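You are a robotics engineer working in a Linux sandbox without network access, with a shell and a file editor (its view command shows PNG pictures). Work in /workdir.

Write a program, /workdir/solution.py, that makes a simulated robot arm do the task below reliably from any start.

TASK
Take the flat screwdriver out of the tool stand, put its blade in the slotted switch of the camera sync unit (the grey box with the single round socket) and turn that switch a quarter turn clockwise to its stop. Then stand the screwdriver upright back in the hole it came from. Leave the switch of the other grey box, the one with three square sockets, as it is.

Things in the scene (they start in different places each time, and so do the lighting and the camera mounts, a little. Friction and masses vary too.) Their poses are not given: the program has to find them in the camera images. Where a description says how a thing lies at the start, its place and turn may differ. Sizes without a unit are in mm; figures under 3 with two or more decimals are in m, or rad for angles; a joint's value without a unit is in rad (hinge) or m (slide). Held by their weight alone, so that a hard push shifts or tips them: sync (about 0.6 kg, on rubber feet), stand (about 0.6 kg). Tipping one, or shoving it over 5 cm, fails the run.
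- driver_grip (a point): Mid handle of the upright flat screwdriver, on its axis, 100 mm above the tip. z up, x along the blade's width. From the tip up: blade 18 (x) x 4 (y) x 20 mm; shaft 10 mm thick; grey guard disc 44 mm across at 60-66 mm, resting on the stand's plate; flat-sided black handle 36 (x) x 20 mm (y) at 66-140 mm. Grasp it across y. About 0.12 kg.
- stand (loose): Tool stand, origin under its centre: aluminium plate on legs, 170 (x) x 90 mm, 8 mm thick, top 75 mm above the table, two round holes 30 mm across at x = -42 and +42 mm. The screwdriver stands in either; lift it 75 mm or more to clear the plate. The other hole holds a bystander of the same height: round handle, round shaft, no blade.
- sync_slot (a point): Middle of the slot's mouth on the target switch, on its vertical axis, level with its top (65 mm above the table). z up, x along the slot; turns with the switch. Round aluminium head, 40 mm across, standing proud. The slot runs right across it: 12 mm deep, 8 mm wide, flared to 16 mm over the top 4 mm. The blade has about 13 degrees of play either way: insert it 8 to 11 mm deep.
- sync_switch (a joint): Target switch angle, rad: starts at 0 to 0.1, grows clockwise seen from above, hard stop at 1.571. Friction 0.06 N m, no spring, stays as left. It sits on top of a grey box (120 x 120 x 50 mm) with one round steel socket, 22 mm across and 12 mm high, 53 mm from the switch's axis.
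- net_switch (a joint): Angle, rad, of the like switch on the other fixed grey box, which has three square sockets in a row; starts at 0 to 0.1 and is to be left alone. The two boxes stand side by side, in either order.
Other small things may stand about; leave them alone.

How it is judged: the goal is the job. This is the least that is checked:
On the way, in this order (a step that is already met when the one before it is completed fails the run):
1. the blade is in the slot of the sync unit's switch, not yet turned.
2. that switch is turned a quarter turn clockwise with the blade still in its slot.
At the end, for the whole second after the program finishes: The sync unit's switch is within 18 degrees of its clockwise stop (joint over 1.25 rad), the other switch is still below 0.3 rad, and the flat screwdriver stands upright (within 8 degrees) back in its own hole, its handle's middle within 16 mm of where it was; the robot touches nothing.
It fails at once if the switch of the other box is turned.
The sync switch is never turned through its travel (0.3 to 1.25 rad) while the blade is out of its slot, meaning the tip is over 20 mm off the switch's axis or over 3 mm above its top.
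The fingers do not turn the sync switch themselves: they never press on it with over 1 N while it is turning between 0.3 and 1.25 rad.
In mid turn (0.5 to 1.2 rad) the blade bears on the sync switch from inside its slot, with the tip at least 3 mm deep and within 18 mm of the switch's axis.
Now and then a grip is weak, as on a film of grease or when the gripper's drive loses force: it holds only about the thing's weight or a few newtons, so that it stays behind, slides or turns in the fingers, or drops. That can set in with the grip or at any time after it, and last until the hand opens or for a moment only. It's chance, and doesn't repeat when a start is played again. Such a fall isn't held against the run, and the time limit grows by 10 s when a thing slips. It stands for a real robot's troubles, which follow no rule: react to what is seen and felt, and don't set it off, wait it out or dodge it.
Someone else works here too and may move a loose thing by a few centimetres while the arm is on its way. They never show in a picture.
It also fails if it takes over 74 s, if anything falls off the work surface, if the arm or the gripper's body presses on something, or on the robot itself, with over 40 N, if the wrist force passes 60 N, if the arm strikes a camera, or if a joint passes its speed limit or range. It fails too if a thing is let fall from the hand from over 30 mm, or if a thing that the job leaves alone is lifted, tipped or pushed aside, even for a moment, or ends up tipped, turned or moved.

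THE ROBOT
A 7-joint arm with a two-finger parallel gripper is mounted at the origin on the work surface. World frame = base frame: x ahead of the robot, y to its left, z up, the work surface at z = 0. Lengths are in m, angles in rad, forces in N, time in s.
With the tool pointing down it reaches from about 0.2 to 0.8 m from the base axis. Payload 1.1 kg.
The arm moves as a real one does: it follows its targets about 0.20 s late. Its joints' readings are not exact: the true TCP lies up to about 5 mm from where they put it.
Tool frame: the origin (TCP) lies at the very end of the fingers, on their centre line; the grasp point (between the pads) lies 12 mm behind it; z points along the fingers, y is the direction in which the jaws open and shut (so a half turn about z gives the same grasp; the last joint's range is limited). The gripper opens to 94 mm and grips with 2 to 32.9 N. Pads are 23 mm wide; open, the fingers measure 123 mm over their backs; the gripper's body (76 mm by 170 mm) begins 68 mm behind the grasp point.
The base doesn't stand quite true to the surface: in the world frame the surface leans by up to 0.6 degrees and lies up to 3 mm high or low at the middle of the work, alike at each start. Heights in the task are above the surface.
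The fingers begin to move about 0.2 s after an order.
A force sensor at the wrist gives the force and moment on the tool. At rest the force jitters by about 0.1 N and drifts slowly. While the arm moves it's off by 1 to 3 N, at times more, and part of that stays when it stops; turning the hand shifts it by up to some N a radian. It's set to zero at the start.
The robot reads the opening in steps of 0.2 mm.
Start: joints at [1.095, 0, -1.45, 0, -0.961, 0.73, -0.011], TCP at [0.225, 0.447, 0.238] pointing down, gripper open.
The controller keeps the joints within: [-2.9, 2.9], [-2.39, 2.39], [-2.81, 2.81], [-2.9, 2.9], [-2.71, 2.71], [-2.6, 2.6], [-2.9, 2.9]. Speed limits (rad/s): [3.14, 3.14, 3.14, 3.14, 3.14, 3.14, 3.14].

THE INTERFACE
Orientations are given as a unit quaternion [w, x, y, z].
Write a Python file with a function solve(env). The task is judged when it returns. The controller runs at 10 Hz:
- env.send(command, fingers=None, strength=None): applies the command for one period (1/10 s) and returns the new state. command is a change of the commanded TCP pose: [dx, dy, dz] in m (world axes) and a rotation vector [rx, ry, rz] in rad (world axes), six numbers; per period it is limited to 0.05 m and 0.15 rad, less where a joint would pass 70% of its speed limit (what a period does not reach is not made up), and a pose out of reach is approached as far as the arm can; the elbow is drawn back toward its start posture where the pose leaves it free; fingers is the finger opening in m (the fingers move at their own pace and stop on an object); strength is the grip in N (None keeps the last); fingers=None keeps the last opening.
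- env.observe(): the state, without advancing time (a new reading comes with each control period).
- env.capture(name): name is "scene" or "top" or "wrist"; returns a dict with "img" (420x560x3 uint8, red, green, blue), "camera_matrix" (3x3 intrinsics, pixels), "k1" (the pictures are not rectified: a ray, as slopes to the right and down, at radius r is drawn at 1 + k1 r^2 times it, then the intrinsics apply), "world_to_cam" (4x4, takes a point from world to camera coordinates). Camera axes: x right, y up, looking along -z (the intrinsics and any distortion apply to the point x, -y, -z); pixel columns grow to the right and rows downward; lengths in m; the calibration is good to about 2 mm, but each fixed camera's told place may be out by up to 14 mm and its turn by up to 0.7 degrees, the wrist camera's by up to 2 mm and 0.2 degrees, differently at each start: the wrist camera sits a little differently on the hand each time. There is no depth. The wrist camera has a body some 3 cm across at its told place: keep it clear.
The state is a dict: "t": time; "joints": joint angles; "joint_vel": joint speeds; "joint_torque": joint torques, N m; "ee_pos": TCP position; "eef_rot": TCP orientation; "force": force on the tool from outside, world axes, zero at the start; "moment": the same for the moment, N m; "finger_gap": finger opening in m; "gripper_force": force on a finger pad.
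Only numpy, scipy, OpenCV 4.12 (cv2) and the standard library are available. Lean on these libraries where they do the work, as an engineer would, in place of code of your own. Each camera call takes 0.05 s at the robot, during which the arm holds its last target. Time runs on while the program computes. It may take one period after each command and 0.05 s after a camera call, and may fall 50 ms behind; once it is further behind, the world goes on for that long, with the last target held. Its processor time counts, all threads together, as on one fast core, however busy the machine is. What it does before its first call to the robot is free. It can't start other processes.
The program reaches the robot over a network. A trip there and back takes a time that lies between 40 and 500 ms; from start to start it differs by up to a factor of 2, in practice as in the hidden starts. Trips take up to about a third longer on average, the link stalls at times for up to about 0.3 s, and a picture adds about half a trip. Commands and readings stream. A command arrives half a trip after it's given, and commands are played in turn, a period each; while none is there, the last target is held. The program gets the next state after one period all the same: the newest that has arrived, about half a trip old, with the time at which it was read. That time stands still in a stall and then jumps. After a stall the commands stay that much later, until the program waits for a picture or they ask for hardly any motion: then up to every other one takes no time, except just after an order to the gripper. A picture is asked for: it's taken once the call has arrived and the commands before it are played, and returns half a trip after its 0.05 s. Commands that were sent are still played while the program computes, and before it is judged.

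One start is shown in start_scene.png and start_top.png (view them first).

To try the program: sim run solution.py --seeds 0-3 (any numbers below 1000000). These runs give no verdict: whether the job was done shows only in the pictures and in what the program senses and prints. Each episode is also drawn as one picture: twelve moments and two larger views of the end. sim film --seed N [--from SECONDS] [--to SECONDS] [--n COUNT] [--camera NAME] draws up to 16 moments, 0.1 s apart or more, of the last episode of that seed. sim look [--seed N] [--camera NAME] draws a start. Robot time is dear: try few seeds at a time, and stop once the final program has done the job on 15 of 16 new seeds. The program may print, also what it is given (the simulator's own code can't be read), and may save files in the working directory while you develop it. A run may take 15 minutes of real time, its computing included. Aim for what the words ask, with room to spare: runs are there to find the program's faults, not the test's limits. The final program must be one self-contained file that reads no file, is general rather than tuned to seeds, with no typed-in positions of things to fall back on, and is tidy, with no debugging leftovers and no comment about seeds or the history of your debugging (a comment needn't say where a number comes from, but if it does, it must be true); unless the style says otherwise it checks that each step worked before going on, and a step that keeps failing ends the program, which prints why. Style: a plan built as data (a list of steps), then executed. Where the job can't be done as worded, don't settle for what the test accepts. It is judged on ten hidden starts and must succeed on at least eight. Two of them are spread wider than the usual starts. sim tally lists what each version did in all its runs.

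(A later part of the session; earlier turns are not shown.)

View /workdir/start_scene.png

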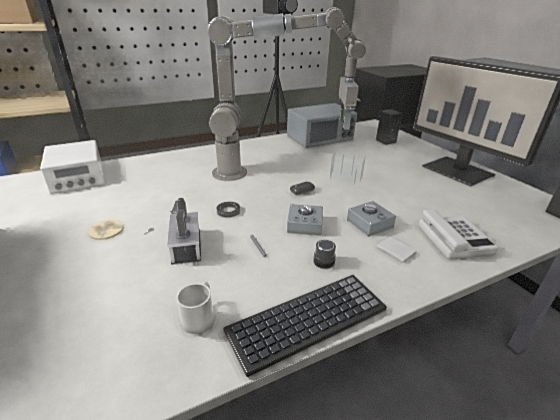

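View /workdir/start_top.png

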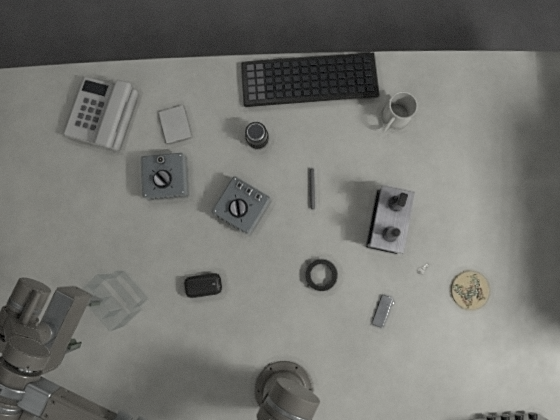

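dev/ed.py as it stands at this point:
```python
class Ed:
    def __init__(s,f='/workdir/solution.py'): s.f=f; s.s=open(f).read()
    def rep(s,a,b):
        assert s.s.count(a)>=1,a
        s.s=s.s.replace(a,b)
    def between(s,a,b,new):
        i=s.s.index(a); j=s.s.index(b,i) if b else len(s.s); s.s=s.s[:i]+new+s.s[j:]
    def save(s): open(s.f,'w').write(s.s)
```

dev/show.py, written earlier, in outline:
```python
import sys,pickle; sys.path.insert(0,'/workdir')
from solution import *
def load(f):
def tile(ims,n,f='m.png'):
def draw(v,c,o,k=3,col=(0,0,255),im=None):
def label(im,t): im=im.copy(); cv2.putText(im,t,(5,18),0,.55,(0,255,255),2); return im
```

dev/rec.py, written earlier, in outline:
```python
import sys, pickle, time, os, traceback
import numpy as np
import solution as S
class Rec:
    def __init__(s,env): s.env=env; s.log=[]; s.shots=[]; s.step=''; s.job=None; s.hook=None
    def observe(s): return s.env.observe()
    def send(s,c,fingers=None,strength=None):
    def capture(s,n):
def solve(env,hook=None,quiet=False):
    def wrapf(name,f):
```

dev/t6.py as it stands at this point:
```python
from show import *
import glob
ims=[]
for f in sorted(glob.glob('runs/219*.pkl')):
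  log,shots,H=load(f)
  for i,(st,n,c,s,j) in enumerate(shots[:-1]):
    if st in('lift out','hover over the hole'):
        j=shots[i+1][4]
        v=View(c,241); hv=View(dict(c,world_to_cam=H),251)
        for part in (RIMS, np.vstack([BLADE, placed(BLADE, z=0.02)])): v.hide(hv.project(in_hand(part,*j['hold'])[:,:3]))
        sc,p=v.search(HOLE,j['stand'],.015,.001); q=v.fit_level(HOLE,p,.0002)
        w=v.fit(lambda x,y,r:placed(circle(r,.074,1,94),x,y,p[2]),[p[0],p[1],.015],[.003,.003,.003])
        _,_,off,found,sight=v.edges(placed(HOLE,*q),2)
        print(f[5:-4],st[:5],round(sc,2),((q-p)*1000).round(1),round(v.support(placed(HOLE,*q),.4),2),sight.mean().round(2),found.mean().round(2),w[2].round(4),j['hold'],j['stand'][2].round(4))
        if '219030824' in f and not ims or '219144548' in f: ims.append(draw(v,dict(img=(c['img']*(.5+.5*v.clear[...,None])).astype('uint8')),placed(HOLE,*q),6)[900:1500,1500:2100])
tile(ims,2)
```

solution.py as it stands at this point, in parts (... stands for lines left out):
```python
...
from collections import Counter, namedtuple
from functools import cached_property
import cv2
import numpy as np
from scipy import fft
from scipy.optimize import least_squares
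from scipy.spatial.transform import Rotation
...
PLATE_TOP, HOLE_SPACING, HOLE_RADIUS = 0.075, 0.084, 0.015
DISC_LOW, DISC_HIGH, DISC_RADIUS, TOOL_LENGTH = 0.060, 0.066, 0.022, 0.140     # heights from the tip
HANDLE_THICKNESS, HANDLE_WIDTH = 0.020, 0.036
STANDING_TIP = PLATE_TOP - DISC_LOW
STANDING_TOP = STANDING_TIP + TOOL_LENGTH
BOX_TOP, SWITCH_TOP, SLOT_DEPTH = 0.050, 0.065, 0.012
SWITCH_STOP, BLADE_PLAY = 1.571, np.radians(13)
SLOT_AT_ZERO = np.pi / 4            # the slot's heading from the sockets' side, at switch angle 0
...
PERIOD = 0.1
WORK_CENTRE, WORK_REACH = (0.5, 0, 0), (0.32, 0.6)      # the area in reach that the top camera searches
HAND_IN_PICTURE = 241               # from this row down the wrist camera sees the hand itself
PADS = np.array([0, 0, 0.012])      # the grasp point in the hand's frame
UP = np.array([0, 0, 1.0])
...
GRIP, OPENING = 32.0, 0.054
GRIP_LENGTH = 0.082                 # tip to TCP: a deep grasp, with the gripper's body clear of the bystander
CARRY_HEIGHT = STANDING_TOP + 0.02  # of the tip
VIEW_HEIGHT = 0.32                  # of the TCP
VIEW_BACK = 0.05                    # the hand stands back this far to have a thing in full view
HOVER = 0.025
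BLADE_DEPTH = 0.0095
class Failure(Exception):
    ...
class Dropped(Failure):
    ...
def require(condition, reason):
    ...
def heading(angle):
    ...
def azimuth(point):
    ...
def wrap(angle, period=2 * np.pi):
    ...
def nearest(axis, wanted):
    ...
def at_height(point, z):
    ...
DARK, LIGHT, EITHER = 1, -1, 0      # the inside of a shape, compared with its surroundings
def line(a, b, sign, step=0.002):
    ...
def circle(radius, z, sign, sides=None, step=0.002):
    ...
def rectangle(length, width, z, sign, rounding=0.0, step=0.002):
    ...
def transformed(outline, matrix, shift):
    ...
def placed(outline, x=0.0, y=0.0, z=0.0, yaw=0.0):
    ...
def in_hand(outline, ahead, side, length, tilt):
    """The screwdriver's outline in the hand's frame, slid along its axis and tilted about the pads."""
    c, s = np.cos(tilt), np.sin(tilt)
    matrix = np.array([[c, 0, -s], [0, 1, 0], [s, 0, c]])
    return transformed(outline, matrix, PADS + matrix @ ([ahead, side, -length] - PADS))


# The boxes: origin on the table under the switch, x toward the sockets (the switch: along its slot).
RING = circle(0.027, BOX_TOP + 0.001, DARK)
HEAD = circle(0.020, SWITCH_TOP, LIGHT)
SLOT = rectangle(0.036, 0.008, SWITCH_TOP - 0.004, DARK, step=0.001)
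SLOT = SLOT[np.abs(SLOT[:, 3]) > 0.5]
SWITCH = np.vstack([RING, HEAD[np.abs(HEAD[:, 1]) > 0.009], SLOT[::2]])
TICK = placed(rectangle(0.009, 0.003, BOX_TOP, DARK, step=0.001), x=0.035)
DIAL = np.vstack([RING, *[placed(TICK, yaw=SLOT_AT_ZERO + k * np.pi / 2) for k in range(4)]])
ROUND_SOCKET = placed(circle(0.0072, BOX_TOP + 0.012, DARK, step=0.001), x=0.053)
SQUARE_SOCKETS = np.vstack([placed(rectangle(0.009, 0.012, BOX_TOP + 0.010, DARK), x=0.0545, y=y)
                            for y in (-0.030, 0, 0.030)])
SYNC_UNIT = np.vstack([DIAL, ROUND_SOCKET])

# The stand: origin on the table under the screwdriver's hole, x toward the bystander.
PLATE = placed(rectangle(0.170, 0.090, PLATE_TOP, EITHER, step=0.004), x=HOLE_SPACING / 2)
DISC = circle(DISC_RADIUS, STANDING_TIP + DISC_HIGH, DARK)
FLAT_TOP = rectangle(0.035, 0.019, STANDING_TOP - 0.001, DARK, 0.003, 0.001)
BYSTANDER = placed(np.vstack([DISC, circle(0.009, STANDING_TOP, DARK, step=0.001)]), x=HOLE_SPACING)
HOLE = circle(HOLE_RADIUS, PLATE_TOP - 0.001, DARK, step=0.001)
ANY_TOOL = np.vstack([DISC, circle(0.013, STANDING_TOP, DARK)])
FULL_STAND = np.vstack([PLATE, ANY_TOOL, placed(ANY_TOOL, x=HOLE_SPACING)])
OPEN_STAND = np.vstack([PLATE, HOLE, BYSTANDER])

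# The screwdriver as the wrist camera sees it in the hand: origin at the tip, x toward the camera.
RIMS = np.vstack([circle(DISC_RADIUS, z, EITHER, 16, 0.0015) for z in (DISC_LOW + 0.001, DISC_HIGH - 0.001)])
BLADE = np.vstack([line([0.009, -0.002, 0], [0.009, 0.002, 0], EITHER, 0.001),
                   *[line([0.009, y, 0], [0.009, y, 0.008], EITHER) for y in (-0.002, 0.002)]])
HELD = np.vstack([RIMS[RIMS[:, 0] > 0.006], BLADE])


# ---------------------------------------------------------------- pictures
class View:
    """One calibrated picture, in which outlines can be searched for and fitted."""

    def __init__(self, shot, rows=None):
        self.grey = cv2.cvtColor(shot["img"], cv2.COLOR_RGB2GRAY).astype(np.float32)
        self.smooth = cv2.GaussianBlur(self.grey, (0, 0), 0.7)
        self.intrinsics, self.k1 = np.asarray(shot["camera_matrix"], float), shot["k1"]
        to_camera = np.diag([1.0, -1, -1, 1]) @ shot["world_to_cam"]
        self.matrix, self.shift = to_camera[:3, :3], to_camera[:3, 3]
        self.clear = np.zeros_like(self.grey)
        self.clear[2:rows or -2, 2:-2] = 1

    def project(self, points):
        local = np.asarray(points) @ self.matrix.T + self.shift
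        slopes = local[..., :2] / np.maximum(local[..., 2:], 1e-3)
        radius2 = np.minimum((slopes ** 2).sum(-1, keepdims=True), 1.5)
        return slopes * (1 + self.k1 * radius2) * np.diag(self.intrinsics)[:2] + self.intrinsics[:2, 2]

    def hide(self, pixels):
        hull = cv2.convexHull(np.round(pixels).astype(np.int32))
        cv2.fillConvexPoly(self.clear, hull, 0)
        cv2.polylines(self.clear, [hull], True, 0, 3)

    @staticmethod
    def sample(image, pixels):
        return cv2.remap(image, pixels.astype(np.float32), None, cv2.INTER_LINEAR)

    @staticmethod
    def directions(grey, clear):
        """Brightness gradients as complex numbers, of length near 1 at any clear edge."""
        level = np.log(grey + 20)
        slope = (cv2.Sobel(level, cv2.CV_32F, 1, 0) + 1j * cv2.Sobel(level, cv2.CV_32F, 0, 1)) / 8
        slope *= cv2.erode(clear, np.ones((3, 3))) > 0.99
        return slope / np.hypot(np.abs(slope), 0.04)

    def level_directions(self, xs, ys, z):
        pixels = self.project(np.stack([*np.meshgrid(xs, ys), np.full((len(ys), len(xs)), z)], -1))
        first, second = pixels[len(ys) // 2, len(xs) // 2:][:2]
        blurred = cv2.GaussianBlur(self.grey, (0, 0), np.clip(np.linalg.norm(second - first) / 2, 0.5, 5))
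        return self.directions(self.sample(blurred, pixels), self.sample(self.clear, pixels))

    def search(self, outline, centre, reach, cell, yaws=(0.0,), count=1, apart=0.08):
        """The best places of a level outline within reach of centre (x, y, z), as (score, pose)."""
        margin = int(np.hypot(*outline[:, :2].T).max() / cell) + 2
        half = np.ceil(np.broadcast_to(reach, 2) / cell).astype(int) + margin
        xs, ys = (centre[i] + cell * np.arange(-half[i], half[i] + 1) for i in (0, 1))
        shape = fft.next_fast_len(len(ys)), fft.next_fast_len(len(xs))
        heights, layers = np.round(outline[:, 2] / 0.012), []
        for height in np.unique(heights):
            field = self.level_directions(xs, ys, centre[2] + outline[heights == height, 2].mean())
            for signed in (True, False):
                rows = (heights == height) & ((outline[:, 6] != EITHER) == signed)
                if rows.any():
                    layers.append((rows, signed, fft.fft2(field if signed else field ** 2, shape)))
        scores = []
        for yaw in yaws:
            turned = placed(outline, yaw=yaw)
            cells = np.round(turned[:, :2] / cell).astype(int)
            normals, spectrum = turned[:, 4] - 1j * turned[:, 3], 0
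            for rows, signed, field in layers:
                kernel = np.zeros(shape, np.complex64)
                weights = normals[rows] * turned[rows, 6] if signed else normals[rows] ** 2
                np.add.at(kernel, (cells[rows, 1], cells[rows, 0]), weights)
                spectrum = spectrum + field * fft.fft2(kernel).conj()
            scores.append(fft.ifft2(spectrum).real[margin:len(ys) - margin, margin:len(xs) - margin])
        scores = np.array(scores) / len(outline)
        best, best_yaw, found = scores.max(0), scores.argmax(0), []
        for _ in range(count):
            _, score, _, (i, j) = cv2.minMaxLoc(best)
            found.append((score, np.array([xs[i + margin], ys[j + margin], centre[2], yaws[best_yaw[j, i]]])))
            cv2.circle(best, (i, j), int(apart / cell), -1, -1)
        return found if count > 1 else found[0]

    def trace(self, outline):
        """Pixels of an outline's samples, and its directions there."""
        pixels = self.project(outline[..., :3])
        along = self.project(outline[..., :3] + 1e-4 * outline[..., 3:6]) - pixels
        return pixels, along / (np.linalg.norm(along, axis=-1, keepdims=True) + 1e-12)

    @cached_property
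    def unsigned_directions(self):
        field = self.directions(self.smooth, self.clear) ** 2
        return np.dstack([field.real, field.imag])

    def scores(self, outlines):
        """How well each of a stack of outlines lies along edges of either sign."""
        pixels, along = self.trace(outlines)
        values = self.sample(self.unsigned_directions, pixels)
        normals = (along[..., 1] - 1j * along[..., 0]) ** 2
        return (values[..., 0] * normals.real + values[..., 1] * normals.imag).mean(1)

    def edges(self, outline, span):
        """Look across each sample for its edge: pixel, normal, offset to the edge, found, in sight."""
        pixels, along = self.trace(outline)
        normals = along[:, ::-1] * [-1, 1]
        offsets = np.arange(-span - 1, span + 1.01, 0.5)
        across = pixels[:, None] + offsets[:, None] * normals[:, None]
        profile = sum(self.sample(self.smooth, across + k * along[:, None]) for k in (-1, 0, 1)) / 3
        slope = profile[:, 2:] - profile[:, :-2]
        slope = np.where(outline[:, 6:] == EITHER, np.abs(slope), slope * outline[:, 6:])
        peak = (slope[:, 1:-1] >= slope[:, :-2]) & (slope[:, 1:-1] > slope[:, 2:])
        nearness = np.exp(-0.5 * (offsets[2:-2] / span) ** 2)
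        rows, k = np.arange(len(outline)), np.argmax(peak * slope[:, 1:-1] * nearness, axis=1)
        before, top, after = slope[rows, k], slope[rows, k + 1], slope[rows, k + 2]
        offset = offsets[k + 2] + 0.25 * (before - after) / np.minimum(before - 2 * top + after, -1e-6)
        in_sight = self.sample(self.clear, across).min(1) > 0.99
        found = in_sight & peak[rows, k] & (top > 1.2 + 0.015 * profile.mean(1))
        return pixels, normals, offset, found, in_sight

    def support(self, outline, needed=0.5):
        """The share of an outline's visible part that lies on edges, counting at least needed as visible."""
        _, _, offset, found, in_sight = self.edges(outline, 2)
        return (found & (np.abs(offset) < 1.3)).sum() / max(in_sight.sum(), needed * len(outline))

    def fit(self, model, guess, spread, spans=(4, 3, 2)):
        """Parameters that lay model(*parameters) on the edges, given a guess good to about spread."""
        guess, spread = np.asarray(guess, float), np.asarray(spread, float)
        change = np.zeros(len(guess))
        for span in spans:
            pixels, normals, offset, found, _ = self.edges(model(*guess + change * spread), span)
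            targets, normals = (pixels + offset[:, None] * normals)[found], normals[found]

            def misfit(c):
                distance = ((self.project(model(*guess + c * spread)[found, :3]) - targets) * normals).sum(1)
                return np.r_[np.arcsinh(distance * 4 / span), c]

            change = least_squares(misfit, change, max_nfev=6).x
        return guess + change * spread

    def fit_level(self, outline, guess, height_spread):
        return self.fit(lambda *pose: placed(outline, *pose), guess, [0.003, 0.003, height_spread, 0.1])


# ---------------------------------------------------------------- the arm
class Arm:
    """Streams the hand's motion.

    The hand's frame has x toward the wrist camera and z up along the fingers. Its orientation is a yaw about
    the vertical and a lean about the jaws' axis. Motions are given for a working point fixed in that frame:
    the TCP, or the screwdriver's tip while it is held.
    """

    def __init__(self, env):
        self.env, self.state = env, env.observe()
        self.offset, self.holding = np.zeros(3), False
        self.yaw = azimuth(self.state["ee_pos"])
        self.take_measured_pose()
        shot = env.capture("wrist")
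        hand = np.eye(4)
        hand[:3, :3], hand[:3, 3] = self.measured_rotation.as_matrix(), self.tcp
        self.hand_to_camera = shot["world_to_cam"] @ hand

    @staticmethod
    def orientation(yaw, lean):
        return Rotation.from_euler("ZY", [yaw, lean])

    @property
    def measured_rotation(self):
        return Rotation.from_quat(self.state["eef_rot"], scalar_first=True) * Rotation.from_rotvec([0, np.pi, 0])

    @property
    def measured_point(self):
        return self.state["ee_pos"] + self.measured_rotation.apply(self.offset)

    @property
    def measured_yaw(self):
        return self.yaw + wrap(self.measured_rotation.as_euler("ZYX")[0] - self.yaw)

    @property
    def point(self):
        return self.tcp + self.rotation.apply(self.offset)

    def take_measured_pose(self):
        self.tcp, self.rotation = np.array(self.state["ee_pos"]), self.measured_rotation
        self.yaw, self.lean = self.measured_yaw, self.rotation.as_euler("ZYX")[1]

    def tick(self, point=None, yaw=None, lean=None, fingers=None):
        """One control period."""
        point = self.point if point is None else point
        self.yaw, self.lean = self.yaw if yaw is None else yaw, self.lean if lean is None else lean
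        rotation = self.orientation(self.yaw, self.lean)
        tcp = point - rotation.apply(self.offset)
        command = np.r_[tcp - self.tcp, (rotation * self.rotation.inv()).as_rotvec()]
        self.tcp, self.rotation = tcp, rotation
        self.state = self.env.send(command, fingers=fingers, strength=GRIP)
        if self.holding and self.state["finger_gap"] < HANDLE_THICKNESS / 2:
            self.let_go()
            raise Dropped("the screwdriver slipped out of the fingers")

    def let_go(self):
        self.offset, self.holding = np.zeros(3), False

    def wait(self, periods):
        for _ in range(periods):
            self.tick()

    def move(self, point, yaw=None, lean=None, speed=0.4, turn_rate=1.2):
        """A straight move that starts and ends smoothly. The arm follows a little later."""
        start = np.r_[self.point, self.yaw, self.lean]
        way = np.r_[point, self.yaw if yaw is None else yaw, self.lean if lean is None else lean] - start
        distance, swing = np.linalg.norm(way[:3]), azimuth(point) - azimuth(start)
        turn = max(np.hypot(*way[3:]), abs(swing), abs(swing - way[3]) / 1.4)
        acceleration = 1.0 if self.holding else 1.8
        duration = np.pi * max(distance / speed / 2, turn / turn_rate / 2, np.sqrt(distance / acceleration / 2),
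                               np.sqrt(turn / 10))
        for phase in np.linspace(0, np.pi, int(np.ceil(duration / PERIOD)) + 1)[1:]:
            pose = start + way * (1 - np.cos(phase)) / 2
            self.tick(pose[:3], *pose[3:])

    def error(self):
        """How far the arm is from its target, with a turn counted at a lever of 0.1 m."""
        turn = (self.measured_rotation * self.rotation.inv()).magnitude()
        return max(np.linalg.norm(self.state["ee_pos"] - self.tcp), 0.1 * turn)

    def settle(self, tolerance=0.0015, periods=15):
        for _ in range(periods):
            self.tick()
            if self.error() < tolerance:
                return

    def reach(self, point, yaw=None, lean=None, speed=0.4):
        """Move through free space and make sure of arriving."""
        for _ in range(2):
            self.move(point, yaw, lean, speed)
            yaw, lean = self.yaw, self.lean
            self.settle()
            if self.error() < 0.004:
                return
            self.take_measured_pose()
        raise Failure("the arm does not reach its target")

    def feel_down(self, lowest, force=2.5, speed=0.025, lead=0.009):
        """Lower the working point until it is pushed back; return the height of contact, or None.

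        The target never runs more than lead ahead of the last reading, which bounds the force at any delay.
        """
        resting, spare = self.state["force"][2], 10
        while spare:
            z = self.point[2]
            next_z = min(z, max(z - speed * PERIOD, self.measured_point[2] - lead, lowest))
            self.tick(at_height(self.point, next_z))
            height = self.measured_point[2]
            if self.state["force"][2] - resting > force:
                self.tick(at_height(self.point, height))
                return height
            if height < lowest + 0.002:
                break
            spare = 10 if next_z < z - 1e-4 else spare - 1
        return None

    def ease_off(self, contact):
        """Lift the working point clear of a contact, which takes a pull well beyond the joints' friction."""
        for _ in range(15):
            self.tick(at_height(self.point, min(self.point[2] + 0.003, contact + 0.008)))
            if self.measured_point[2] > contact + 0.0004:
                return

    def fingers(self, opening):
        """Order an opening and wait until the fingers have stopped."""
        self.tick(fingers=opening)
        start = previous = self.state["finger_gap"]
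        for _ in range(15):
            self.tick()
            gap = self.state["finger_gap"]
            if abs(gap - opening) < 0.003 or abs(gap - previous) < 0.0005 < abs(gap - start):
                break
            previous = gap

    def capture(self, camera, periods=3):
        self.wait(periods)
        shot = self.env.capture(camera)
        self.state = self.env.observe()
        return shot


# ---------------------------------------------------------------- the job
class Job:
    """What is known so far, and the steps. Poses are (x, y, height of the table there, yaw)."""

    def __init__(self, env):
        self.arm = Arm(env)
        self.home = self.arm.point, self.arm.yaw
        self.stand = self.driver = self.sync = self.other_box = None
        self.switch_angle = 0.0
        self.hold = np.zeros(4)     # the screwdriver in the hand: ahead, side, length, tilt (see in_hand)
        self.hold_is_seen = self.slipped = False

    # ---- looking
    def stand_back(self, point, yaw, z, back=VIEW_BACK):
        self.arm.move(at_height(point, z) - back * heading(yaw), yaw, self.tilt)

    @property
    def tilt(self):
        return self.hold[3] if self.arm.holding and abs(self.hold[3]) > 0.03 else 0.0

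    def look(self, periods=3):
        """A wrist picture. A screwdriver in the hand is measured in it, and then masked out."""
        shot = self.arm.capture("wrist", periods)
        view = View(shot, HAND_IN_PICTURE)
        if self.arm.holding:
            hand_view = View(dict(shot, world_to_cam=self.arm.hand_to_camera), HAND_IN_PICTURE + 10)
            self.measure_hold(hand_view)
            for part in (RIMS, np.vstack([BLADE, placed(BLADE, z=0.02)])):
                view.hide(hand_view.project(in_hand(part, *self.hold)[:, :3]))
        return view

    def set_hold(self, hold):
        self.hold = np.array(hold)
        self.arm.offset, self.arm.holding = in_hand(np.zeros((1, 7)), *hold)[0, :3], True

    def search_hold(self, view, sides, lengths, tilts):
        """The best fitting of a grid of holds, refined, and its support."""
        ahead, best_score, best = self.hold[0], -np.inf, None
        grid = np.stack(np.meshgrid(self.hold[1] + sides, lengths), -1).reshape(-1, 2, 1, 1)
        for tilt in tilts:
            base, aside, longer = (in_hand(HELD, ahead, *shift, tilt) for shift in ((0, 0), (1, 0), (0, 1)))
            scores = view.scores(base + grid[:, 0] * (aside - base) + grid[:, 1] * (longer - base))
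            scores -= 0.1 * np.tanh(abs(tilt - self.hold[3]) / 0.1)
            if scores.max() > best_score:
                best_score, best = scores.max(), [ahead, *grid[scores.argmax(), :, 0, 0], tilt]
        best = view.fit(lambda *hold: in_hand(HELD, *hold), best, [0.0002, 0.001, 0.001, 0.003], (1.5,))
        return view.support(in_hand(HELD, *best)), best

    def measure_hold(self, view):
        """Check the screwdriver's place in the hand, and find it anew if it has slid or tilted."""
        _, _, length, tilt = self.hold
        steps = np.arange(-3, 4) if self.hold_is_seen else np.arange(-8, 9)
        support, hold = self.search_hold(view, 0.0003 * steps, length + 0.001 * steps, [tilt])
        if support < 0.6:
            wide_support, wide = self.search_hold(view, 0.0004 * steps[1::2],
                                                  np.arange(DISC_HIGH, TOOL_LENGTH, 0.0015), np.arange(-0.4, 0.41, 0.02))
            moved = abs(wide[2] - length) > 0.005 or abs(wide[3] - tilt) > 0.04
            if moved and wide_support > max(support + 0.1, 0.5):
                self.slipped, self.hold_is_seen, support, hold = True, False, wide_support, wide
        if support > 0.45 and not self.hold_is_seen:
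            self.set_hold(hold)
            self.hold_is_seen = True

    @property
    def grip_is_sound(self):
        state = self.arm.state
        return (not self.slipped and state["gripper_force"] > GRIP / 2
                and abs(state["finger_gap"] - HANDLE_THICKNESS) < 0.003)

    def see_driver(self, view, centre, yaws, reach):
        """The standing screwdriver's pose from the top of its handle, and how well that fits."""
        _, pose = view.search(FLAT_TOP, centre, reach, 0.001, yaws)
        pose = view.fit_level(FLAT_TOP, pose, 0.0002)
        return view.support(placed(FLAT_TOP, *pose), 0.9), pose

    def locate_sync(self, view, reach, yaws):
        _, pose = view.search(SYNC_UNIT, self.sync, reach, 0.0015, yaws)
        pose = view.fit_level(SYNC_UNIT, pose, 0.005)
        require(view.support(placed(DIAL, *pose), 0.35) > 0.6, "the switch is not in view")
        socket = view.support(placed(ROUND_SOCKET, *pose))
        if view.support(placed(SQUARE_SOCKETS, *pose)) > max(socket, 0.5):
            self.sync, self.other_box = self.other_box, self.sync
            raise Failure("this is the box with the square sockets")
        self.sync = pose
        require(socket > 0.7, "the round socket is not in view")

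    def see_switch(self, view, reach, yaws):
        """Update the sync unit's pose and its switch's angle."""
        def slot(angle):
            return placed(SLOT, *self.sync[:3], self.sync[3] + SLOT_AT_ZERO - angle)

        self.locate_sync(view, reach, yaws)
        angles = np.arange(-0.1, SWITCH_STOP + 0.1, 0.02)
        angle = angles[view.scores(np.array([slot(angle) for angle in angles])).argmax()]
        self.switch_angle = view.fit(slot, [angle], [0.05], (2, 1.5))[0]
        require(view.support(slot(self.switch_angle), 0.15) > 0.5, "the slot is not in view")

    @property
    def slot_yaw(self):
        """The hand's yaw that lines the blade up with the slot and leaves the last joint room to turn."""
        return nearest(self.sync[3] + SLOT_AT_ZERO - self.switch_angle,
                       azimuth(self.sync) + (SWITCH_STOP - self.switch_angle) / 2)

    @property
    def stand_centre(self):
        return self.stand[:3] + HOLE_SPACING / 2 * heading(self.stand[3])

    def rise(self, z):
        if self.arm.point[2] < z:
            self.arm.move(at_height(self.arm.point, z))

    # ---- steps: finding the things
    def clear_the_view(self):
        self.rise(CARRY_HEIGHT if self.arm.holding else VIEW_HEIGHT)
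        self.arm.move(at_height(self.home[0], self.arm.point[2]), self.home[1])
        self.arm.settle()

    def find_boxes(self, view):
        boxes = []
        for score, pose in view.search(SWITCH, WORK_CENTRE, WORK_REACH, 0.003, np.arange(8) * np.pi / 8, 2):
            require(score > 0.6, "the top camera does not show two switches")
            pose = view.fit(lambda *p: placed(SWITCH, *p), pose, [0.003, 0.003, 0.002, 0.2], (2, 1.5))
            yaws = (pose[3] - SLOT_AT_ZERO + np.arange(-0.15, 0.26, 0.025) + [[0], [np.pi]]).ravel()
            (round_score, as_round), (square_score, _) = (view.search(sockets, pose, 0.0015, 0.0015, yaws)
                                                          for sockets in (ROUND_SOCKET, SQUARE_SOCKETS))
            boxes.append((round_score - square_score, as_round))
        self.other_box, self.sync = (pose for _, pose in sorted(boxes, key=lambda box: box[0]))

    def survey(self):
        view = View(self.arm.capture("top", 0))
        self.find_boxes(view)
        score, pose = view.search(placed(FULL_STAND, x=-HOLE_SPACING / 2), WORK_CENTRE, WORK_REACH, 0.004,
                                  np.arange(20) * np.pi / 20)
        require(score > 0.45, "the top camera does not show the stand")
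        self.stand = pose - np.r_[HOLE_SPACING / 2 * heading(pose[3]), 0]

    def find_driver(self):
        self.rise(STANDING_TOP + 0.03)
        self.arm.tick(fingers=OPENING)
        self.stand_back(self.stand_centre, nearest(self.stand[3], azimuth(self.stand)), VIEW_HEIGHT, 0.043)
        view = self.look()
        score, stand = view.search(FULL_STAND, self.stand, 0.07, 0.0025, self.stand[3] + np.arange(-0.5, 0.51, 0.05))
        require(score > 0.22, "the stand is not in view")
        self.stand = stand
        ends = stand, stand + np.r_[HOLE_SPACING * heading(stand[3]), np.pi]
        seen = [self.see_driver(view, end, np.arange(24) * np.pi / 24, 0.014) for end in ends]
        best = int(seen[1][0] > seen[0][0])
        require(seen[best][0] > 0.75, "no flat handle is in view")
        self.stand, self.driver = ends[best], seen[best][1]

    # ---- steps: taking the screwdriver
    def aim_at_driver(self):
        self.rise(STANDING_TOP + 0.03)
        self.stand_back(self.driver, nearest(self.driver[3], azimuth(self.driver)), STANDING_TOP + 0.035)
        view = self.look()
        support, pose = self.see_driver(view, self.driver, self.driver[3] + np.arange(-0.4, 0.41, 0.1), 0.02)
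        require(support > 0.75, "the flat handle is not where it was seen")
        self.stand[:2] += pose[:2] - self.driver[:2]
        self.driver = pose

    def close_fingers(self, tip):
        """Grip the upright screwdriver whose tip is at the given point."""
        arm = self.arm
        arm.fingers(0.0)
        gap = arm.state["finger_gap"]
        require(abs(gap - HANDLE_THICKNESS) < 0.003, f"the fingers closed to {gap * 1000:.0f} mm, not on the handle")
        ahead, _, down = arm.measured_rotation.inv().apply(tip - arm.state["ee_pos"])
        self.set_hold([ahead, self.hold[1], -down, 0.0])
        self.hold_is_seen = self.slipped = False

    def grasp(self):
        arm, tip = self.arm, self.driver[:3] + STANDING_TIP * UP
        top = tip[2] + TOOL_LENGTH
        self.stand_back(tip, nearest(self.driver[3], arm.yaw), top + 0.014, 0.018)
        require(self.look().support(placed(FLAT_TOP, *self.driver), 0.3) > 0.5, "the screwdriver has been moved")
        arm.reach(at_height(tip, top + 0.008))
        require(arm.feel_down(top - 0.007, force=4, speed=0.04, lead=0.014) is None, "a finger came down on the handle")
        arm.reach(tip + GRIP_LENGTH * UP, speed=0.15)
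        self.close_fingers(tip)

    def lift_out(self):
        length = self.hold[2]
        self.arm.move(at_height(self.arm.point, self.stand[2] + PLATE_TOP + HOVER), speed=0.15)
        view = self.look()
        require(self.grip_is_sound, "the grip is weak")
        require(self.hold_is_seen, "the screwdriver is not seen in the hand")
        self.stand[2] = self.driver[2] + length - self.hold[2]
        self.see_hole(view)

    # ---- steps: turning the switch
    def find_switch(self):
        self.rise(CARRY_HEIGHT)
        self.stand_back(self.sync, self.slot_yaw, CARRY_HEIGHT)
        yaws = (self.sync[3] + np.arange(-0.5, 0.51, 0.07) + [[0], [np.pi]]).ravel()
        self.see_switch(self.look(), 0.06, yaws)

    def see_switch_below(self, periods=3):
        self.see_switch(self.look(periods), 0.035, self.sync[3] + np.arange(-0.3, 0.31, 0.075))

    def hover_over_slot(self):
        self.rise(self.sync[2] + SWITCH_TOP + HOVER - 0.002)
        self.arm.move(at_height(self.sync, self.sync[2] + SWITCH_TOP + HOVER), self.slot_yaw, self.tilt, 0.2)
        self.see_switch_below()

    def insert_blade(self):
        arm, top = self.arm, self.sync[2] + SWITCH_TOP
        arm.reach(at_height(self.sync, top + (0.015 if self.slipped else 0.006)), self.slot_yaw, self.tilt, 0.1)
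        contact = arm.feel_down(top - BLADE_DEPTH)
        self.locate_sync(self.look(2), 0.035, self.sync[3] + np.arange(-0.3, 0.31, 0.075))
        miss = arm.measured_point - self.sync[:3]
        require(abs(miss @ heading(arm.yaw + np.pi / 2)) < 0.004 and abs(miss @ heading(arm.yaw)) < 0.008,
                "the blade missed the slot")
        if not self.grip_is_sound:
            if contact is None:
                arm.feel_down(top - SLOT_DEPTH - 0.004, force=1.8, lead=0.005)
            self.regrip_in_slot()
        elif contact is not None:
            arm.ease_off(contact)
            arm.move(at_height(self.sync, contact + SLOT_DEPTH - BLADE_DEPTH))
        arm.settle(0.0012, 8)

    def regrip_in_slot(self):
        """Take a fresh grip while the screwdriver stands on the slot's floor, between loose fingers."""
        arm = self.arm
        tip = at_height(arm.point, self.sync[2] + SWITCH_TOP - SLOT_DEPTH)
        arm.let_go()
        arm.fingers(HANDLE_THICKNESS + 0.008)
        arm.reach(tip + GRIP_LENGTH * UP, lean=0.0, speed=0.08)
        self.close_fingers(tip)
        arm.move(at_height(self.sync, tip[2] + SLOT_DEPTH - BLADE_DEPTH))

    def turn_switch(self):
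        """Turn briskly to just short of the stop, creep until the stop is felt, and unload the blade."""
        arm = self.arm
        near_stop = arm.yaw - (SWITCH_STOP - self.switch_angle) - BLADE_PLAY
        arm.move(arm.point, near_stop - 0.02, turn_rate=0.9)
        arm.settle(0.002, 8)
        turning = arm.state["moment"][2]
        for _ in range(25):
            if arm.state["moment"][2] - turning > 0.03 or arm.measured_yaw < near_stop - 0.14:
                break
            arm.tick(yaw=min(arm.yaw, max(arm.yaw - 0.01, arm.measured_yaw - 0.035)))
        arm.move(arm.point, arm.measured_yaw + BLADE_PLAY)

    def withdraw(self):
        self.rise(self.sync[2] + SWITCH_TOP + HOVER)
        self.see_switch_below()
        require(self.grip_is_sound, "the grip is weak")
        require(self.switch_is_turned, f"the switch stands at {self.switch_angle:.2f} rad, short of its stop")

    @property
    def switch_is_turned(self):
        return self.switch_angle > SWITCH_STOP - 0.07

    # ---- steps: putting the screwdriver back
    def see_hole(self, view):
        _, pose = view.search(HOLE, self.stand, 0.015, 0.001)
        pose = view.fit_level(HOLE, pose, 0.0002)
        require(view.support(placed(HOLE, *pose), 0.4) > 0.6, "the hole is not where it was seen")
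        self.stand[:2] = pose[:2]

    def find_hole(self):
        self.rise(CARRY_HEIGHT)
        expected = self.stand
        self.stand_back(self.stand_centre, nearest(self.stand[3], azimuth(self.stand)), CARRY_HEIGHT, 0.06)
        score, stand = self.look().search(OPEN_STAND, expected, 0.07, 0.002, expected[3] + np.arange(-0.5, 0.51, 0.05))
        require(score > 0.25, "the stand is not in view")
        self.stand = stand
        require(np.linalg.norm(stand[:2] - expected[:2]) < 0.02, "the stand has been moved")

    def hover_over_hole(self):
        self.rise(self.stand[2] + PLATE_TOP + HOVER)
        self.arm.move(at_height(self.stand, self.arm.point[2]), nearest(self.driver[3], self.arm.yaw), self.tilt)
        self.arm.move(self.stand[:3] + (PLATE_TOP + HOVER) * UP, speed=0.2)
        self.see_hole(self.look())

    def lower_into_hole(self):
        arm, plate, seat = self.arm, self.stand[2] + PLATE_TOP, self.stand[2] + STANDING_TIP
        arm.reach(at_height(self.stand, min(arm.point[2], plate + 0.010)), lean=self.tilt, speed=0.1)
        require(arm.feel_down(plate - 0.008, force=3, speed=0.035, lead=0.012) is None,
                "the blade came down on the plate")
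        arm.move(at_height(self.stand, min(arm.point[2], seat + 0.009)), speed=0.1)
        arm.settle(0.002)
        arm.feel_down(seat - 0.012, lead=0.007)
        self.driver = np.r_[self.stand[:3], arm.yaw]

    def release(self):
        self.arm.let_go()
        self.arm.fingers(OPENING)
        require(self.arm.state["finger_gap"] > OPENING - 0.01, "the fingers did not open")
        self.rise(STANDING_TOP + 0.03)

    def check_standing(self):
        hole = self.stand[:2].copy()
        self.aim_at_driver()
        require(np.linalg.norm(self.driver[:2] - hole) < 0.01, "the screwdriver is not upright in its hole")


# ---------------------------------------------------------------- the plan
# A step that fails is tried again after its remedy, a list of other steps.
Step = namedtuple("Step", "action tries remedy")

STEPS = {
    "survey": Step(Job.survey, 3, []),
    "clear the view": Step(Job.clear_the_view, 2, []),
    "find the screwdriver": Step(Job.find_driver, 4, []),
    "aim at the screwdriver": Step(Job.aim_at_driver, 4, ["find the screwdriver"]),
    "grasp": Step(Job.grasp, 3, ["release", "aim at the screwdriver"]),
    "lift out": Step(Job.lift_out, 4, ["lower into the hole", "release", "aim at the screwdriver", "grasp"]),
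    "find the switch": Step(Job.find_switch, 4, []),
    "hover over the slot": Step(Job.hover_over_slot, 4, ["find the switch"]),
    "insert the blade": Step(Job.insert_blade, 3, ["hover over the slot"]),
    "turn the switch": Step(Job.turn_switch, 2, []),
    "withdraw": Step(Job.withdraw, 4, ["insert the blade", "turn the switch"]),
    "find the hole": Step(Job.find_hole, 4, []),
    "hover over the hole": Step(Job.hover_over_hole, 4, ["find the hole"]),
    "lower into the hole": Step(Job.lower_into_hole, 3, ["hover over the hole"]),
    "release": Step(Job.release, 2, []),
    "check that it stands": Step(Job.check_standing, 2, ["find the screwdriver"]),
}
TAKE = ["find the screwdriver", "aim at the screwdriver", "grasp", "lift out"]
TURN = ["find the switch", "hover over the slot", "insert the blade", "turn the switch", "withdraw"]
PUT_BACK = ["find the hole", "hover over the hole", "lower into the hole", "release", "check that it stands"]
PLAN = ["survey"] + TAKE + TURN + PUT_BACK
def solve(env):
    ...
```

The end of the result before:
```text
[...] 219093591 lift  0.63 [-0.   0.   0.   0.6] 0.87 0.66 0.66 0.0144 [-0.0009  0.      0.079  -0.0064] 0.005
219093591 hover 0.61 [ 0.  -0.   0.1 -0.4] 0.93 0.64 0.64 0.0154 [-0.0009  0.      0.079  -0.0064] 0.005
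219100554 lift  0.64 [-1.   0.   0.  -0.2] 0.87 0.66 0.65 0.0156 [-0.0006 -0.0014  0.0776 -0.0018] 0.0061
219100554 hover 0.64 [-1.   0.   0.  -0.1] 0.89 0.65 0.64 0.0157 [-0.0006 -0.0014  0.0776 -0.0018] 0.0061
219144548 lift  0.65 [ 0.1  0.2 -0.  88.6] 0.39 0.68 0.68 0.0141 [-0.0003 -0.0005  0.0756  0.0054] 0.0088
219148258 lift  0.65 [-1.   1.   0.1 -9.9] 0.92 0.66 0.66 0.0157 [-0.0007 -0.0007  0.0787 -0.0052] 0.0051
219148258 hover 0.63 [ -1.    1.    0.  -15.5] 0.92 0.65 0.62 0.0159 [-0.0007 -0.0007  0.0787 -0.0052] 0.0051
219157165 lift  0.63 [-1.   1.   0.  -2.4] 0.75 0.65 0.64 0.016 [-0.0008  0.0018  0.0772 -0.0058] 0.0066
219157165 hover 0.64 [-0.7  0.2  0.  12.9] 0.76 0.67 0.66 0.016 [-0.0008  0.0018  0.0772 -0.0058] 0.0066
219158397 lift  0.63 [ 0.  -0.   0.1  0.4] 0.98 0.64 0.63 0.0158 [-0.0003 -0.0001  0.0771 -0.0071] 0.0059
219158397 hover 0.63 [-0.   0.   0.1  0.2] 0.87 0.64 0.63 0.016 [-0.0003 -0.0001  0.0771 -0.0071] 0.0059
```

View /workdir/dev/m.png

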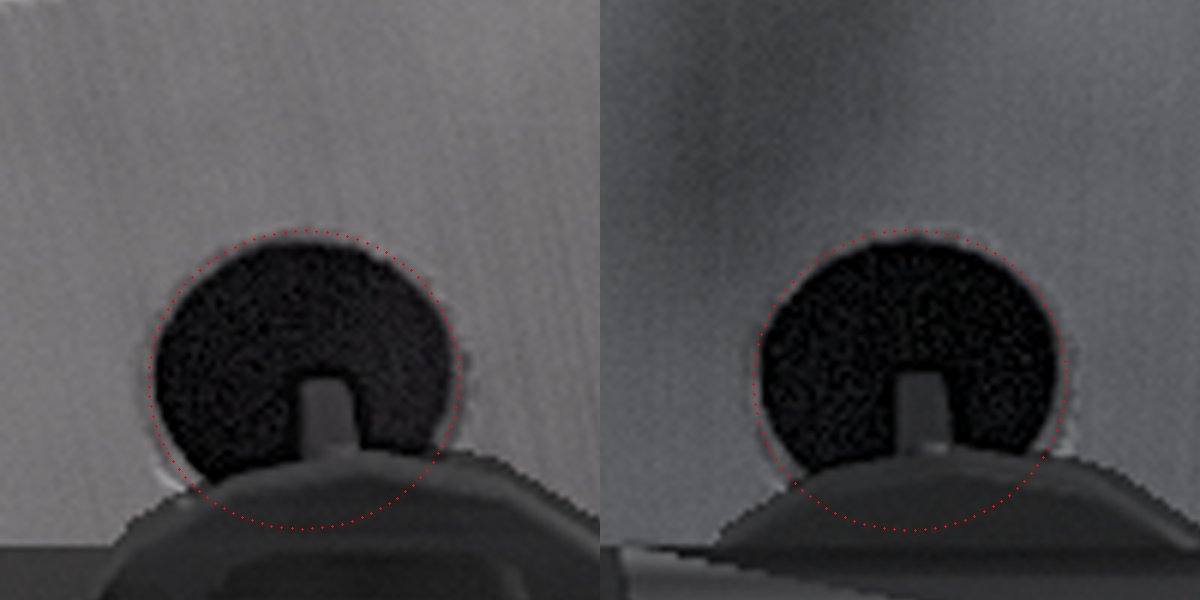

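```bash
cd /workdir/dev; python3 - <<'E'
from ed import *
e=Ed()
e.between('            def misfit(c):','        return guess + change','''            def misfit(step):
                points = model(*guess + (change + step) * spread)[found, :3]
                distance = ((self.project(points) - targets) * normals).sum(1)
                return np.r_[np.arcsinh(distance * 4 / span), change + step]

            change = change + least_squares(misfit, 0 * change, max_nfev=6).x
''')
e.between('    def see_hole(','    def find_hole(','''    def see_hole(self, view):
        """Locate the empty hole. Its chamfer shows light or dark, so its size is fitted too."""
        def hole(x, y, scale):
            return placed(HOLE * [scale, scale, 1, 1, 1, 1, 1], x, y, self.stand[2])

        _, pose = view.search(HOLE, self.stand, 0.035, 0.001)
        fitted = view.fit(hole, [*pose[:2], 1], [0.003, 0.003, 0.03])
        require(view.support(hole(*fitted), 0.35) > 0.6, "the hole is not where it was seen")
        self.stand[:2] = fitted[:2]

''')
e.save()
E
cat > t7.py <<'E'
from show import *
import glob
R=[]
for f in sorted(glob.glob('runs/219*.pkl'))+sorted(glob.glob('runs/21886*.pkl')):
  log,shots,H=load(f); out=[]
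  zs=[j['stand'][2] for st,n,c,s,j in shots if st in('find the switch','lower into the hole','aim at the screwdriver') and j['stand'][2]!=0][0]
  for i in (2,3,4):
    st,n,c,s,_=shots[i]; j=shots[4][4]; v=View(c,241)
    p=v.fit_level(FLAT_TOP,j['driver'],.01); out+=[p[2],v.support(placed(FLAT_TOP,*p),.3)]
  print(f,round(zs,4),np.array(out)); R.append([zs]+out)
R=np.array(R); print((R[:,[1,3,5]]-R[:,:1]).mean(0),(R[:,[1,3,5]]-R[:,:1]).std(0),R[:,0].std())
E
python3 t7.py
```

```text
runs/219013360.pkl 0.0052 [0.0038 0.9881 0.0048 1.     0.003  1.    ]
runs/219017681.pkl 0.0051 [0.0033 1.     0.004  1.     0.0021 0.898 ]
runs/219019582.pkl 0.0048 [0.0049 1.     0.0033 1.     0.0033 1.    ]
runs/219030824.pkl 0.007 [0.0049 1.     0.0061 1.     0.0041 1.    ]
runs/219081789.pkl 0.0034 [0.0019 1.     0.0028 1.     0.0016 0.9184]
runs/219089101.pkl 0.0042 [0.0031 1.     0.0021 0.9643 0.0015 1.    ]
runs/219093591.pkl 0.005 [0.0047 1.     0.0043 1.     0.0058 1.    ]
runs/219100554.pkl 0.0061 [0.0063 0.9524 0.0057 1.     0.0056 0.8936]
runs/219144548.pkl 0.0088 [0.0032 1.     0.0059 1.     0.0049 1.    ]
runs/219148258.pkl 0.0051 [0.0056 1.     0.0046 1.     0.0047 1.    ]
runs/219157165.pkl 0.0066 [0.0057 1.     0.0052 1.     0.005  0.8936]
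runs/219158397.pkl 0.0059 [0.0079 1.     0.006  1.     0.0066 0.9574]
runs/218868050.pkl 0.0039 [-0.0009  1.      0.002   1.      0.0004  1.    ]
runs/218868381.pkl 0.0034 [0.0007 1.     0.0016 1.     0.0012 0.8627]
runs/218869152.pkl 0.0045 [0.0036 1.     0.0034 1.     0.0038 1.    ]
runs/218869928.pkl 0.0025 [-0.0546  0.8452  0.002   1.     -0.      0.898 ]
[-0.0048 -0.0011 -0.0017] [0.0136 0.0008 0.0014] 0.0014938886311153582
```

```bash
cd /workdir/dev; python3 - <<'E'
from ed import *
e=Ed()
e.rep('STANDING_TOP - 0.001, DARK, 0.003','STANDING_TOP - 0.002, DARK, 0.003')
e.rep('def see_driver(self, view, centre, yaws, reach):','def see_driver(self, view, centre, yaws, reach, height_spread):')
e.rep('pose = view.fit_level(FLAT_TOP, pose, 0.0002)','pose = view.fit_level(FLAT_TOP, pose, height_spread)')
e.rep('np.pi / 24, 0.014)','np.pi / 24, 0.014, 0.0005)')
e.between('    def aim_at_driver(','    def close_fingers(','''    def aim_at_driver(self):
        self.rise(STANDING_TOP + 0.03)
        self.stand_back(self.driver, nearest(self.driver[3], azimuth(self.driver)), STANDING_TOP + 0.04)
        support, pose = self.see_driver(self.look(), self.driver, self.driver[3] + np.arange(-0.4, 0.41, 0.1),
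                                        0.02, 0.004)
        require(support > 0.75, "the flat handle is not where it was seen")
        self.stand[:3], self.driver = pose[:3], pose

''')
e.rep('''        require(self.look().support(placed(FLAT_TOP, *self.driver), 0.3) > 0.5, "the screwdriver has been moved")
''','''        view = self.look()
        pose = view.fit_level(FLAT_TOP, self.driver, 0.001)
        require(view.support(placed(FLAT_TOP, *pose), 0.3) > 0.65 and np.linalg.norm(pose[:2] - tip[:2]) < 0.003,
                "the screwdriver has been moved")
''')
e.between('    def lift_out(','    # ---- steps: turning','''    def lift_out(self):
        self.arm.move(at_height(self.arm.point, self.stand[2] + PLATE_TOP + HOVER), speed=0.15)
        self.look()
        require(self.grip_is_sound, "the grip is weak")

''')
e.between('    def search_hold(','    @property\n    def grip_is_sound','''    def measure_hold(self, view):
        """Check the screwdriver's place in the hand, and find it anew if it has slid or tilted.

        The first picture after a grip also corrects for where exactly the fingers took hold.
        """
        ahead, side, length, tilt = self.hold
        steps = 0.0003 * (np.arange(-2, 3) if self.hold_is_seen else np.arange(-8, 9))
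        support, hold = search_hold(view, ahead + steps, side + steps, [length], [tilt])
        if support < 0.6:
            wide_support, wide = search_hold(view, [ahead], side + steps[::2], np.arange(DISC_HIGH, TOOL_LENGTH, 0.0015),
                                             sorted(np.arange(-0.4, 0.41, 0.02), key=abs))
            moved = abs(wide[2] - length) > 0.005 or abs(wide[3] - tilt) > 0.04
            if moved and wide_support > max(support + 0.1, 0.5):
                self.slipped, self.hold_is_seen, support, hold = True, False, wide_support, wide
        if support > 0.45 and not self.hold_is_seen:
            self.set_hold(hold)
            self.hold_is_seen = True

''')
e.rep('''# ---------------------------------------------------------------- the arm
''','''def search_hold(view, aheads, sides, lengths, tilts):
    """Support and value of the hold (see in_hand) that fits a picture best, with a bias to the first tilt."""
    grid = np.stack(np.meshgrid(aheads, sides, lengths), -1).reshape(-1, 3)
    best_score, best = -np.inf, None
    for tilt in tilts:
        base = in_hand(HELD, 0, 0, 0, tilt)
        shifts = np.array([in_hand(HELD, *unit, tilt) - base for unit in np.eye(3)])
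        scores = view.scores(base + np.tensordot(grid, shifts, 1)) - 0.1 * np.tanh(abs(tilt - tilts[0]) / 0.1)
        if scores.max() > best_score:
            best_score, best = scores.max(), [*grid[scores.argmax()], tilt]
    best = view.fit(lambda *hold: in_hand(HELD, *hold), best, [0.0005, 0.0005, 0.0002, 0.002], (1.5,))
    return view.support(in_hand(HELD, *best)), best


# ---------------------------------------------------------------- the arm
''')
e.save()
E
cat > inj.py <<'E'
import sys; sys.path.insert(0,'/workdir/dev')
import rec
def make(step,at,n,fingers=None,strength=None):
    """From tick `at` of the first run of `step`, override the gripper for n ticks (n=None: until it is opened)."""
    st={'k':0,'on':False,'done':False,'left':n}
    def hook(r,f,s):
        if st['done']: return f,s
        if r.step==step and not st['on']:
            st['k']+=1
            if st['k']>=at: st['on']=True; print('inject at',r.job.arm.state['t'])
        if not st['on']: return f,s
        if f is not None and f>0.01: st['done']=True; return f,s
        if n is not None:
            st['left']-=1
            if st['left']<0: st['done']=True; return 0.0,s
        return fingers,(strength or s)
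    return lambda env: rec.solve(env,hook)
E
cat > i1.py <<'E'
import sys; sys.path.insert(0,'/workdir/dev')
import inj
solve=inj.make('find the switch',12,None,strength=2)
E
cat > i2.py <<'E'
import sys; sys.path.insert(0,'/workdir/dev')
import inj
solve=inj.make('find the switch',12,1,fingers=0.0202,strength=2)
E
cd ..; sim run dev/i1.py --seeds 6 | cut -c1-190; sim run dev/i2.py --seeds 17 | cut -c1-190
```

```text
seed 6: ran (40.36 s, 0.26 s of it while the program computed)
  peaks (forces smoothed over 0.04 s; joint_speed as a share of its limit): {'wrist_N': 14.59, 'joint_speed': 0.51}
  printed:
    inject at 12.3333
    Done at 39.0 s: the switch stands at 1.57 rad.
    /workdir/dev/runs/219408973.pkl
      0.5 survey                   hold [0. 0. 0. 0.] ang 0.000 stand [ 0.35  -0.212  0.     0.   ] drv None sync [ 0.4309 -0.0169  0.0018 -0.05  ] gf 0
      3.9 find the screwdriver     hold [0. 0. 0. 0.] ang 0.000 stand [ 0.4389 -0.2112  0.      3.0916] drv [ 0.4417 -0.2118  0.001   2.8835] sync [ 0.4309 -0.0169  0.0018 -0.05  ] gf 0
      5.2 aim at the screwdriver   hold [0. 0. 0. 0.] ang 0.000 stand [ 0.4417 -0.2112  0.0062  3.0916] drv [ 0.4417 -0.2112  0.0062  2.8788] sync [ 0.4309 -0.0169  0.0018 -0.05  ] gf 0
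      9.7 grasp                    hold [-0.0006  0.      0.083   0.    ] ang 0.000 stand [ 0.4417 -0.2112  0.0062  3.0916] drv [ 0.4417 -0.2112  0.0062  2.8788] sync [ 0.4309 -0.0169  0.001
     11.2 lift out                 hold [-0.001  -0.0008  0.083  -0.0013] ang 0.000 stand [ 0.4417 -0.2112  0.0062  3.0916] drv [ 0.4417 -0.2112  0.0062  2.8788] sync [ 0.4309 -0.0169  0.001
     13.8 find the switch          hold [-0.001  -0.0008  0.083  -0.0013] ang 0.089 stand [ 0.4417 -0.2112  0.0062  3.0916] drv [ 0.4417 -0.2112  0.0062  2.8788] sync [ 0.4376 -0.0123  0.005
     15.2 hover over the slot      hold [-0.001  -0.0008  0.083  -0.0013] ang 0.065 stand [ 0.4417 -0.2112  0.0062  3.0916] drv [ 0.4417 -0.2112  0.0062  2.8788] sync [ 0.4375 -0.0117  0.005
     21.1 insert the blade         hold [-0.0001 -0.0008  0.082   0.    ] ang 0.065 stand [ 0.4417 -0.2112  0.0062  3.0916] drv [ 0.4417 -0.2112  0.0062  2.8788] sync [ 0.4376 -0.0116  0.006
     27.1 turn the switch          hold [-0.0001 -0.0008  0.082   0.    ] ang 0.065 stand [ 0.4417 -0.2112  0.0062  3.0916] drv [ 0.4417 -0.2112  0.0062  2.8788] sync [ 0.4376 -0.0116  0.006
     28.2 withdraw                 hold [ 0.0003 -0.0007  0.082   0.0001] ang 1.572 stand [ 0.4417 -0.2112  0.0062  3.0916] drv [ 0.4417 -0.2112  0.0062  2.8788] sync [ 0.4388 -0.0116  0.006
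     30.9 find the hole            hold [ 0.0003 -0.0007  0.082   0.0001] ang 1.572 stand [ 0.4417 -0.2132  0.0062  3.0916] drv [ 0.4417 -0.2112  0.0062  2.8788] sync [ 0.4388 -0.0116  0.006
     33.0 hover over the hole      hold [ 0.0003 -0.0007  0.082   0.0001] ang 1.572 stand [ 0.4421 -0.2114  0.0062  3.0916] drv [ 0.4417 -0.2112  0.0062  2.8788] sync [ 0.4388 -0.0116  0.006
     36.9 lower into the hole      hold [ 0.0003 -0.0007  0.082   0.0001] ang 1.572 stand [ 0.4421 -0.2114  0.0062  3.0916] drv [ 0.4421 -0.2114  0.0062 -0.2628] sync [ 0.4388 -0.0116  0.006
     38.0 release                  hold [ 0.0003 -0.0007  0.082   0.0001] ang 1.572 stand [ 0.4421 -0.2114  0.0062  3.0916] drv [ 0.4421 -0.2114  0.0062 -0.2628] sync [ 0.4388 -0.0116  0.006
     39.0 check that it stands     hold [ 0.0003 -0.0007  0.082   0.0001] ang 1.572 stand [ 0.4445 -0.2122  0.0068  3.0916] drv [ 0.4445 -0.2122  0.0068 -0.2597] sync [ 0.4388 -0.0116  0.006
seed 6 drawn, picture: /workdir/pics/film_23_6.png
1 run
seed 17: ran (37.02 s, 0.31 s of it while the program computed)
  peaks (forces smoothed over 0.04 s; joint_speed as a share of its limit): {'wrist_N': 15.12, 'joint_speed': 0.42}
  printed:
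    inject at 12.5333
    Done at 35.6 s: the switch stands at 1.56 rad.
    /workdir/dev/runs/219478261.pkl
      0.5 survey                   hold [0. 0. 0. 0.] ang 0.000 stand [ 0.3897 -0.3417  0.      2.3562] drv None sync [ 0.5     0.0776 -0.0002 -0.0643] gf 0
      4.3 find the screwdriver     hold [0. 0. 0. 0.] ang 0.000 stand [ 0.3478 -0.2998  0.      5.4978] drv [ 0.3481 -0.2997  0.0005  2.4121] sync [ 0.5     0.0776 -0.0002 -0.0643] gf 0
      5.5 aim at the screwdriver   hold [0. 0. 0. 0.] ang 0.000 stand [ 0.3467 -0.2976  0.0052  5.4978] drv [ 0.3467 -0.2976  0.0052  2.4135] sync [ 0.5     0.0776 -0.0002 -0.0643] gf 0
      9.9 grasp                    hold [-0.0004  0.      0.083   0.    ] ang 0.000 stand [ 0.3467 -0.2976  0.0052  5.4978] drv [ 0.3467 -0.2976  0.0052  2.4135] sync [ 0.5     0.0776 -0.000
     11.4 lift out                 hold [ 0.0019 -0.0002  0.083   0.002 ] ang 0.000 stand [ 0.3467 -0.2976  0.0052  5.4978] drv [ 0.3467 -0.2976  0.0052  2.4135] sync [ 0.5     0.0776 -0.000
     14.5 find the switch          hold [ 0.0019 -0.0002  0.083   0.002 ] ang 0.019 stand [ 0.3467 -0.2976  0.0052  5.4978] drv [ 0.3467 -0.2976  0.0052  2.4135] sync [ 0.5188  0.0682  0.005
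     15.9 hover over the slot      hold [ 0.0019 -0.0002  0.083   0.002 ] ang 0.002 stand [ 0.3467 -0.2976  0.0052  5.4978] drv [ 0.3467 -0.2976  0.0052  2.4135] sync [ 0.5183  0.0691  0.005
     18.8 insert the blade         hold [ 0.0019 -0.0002  0.083   0.002 ] ang 0.002 stand [ 0.3467 -0.2976  0.0052  5.4978] drv [ 0.3467 -0.2976  0.0052  2.4135] sync [ 0.5183  0.0693  0.005
     24.1 turn the switch          hold [ 0.0019 -0.0002  0.083   0.002 ] ang 0.002 stand [ 0.3467 -0.2976  0.0052  5.4978] drv [ 0.3467 -0.2976  0.0052  2.4135] sync [ 0.5183  0.0693  0.005
     25.1 withdraw                 hold [ 0.0019 -0.0002  0.083   0.002 ] ang 1.556 stand [ 0.3467 -0.2976  0.0052  5.4978] drv [ 0.3467 -0.2976  0.0052  2.4135] sync [ 0.5198  0.0677  0.005
     28.0 find the hole            hold [ 0.0019 -0.0002  0.083   0.002 ] ang 1.556 stand [ 0.3467 -0.2996  0.0052  5.5478] drv [ 0.3467 -0.2976  0.0052  2.4135] sync [ 0.5198  0.0677  0.005
     29.7 hover over the hole      hold [ 0.0019 -0.0002  0.083   0.002 ] ang 1.556 stand [ 0.3488 -0.3     0.0052  5.5478] drv [ 0.3467 -0.2976  0.0052  2.4135] sync [ 0.5198  0.0677  0.005
     33.6 lower into the hole      hold [ 0.0019 -0.0002  0.083   0.002 ] ang 1.556 stand [ 0.3488 -0.3     0.0052  5.5478] drv [ 0.3488 -0.3     0.0052 -0.7281] sync [ 0.5198  0.0677  0.005
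     34.7 release                  hold [ 0.0019 -0.0002  0.083   0.002 ] ang 1.556 stand [ 0.3488 -0.3     0.0052  5.5478] drv [ 0.3488 -0.3     0.0052 -0.7281] sync [ 0.5198  0.0677  0.005
     35.6 check that it stands     hold [ 0.0019 -0.0002  0.083   0.002 ] ang 1.556 stand [ 0.3513 -0.3012  0.0071  5.5478] drv [ 0.3513 -0.3012  0.0071 -0.7268] sync [ 0.5198  0.0677  0.005
seed 17 drawn, picture: /workdir/pics/film_24_17.png
1 run
```

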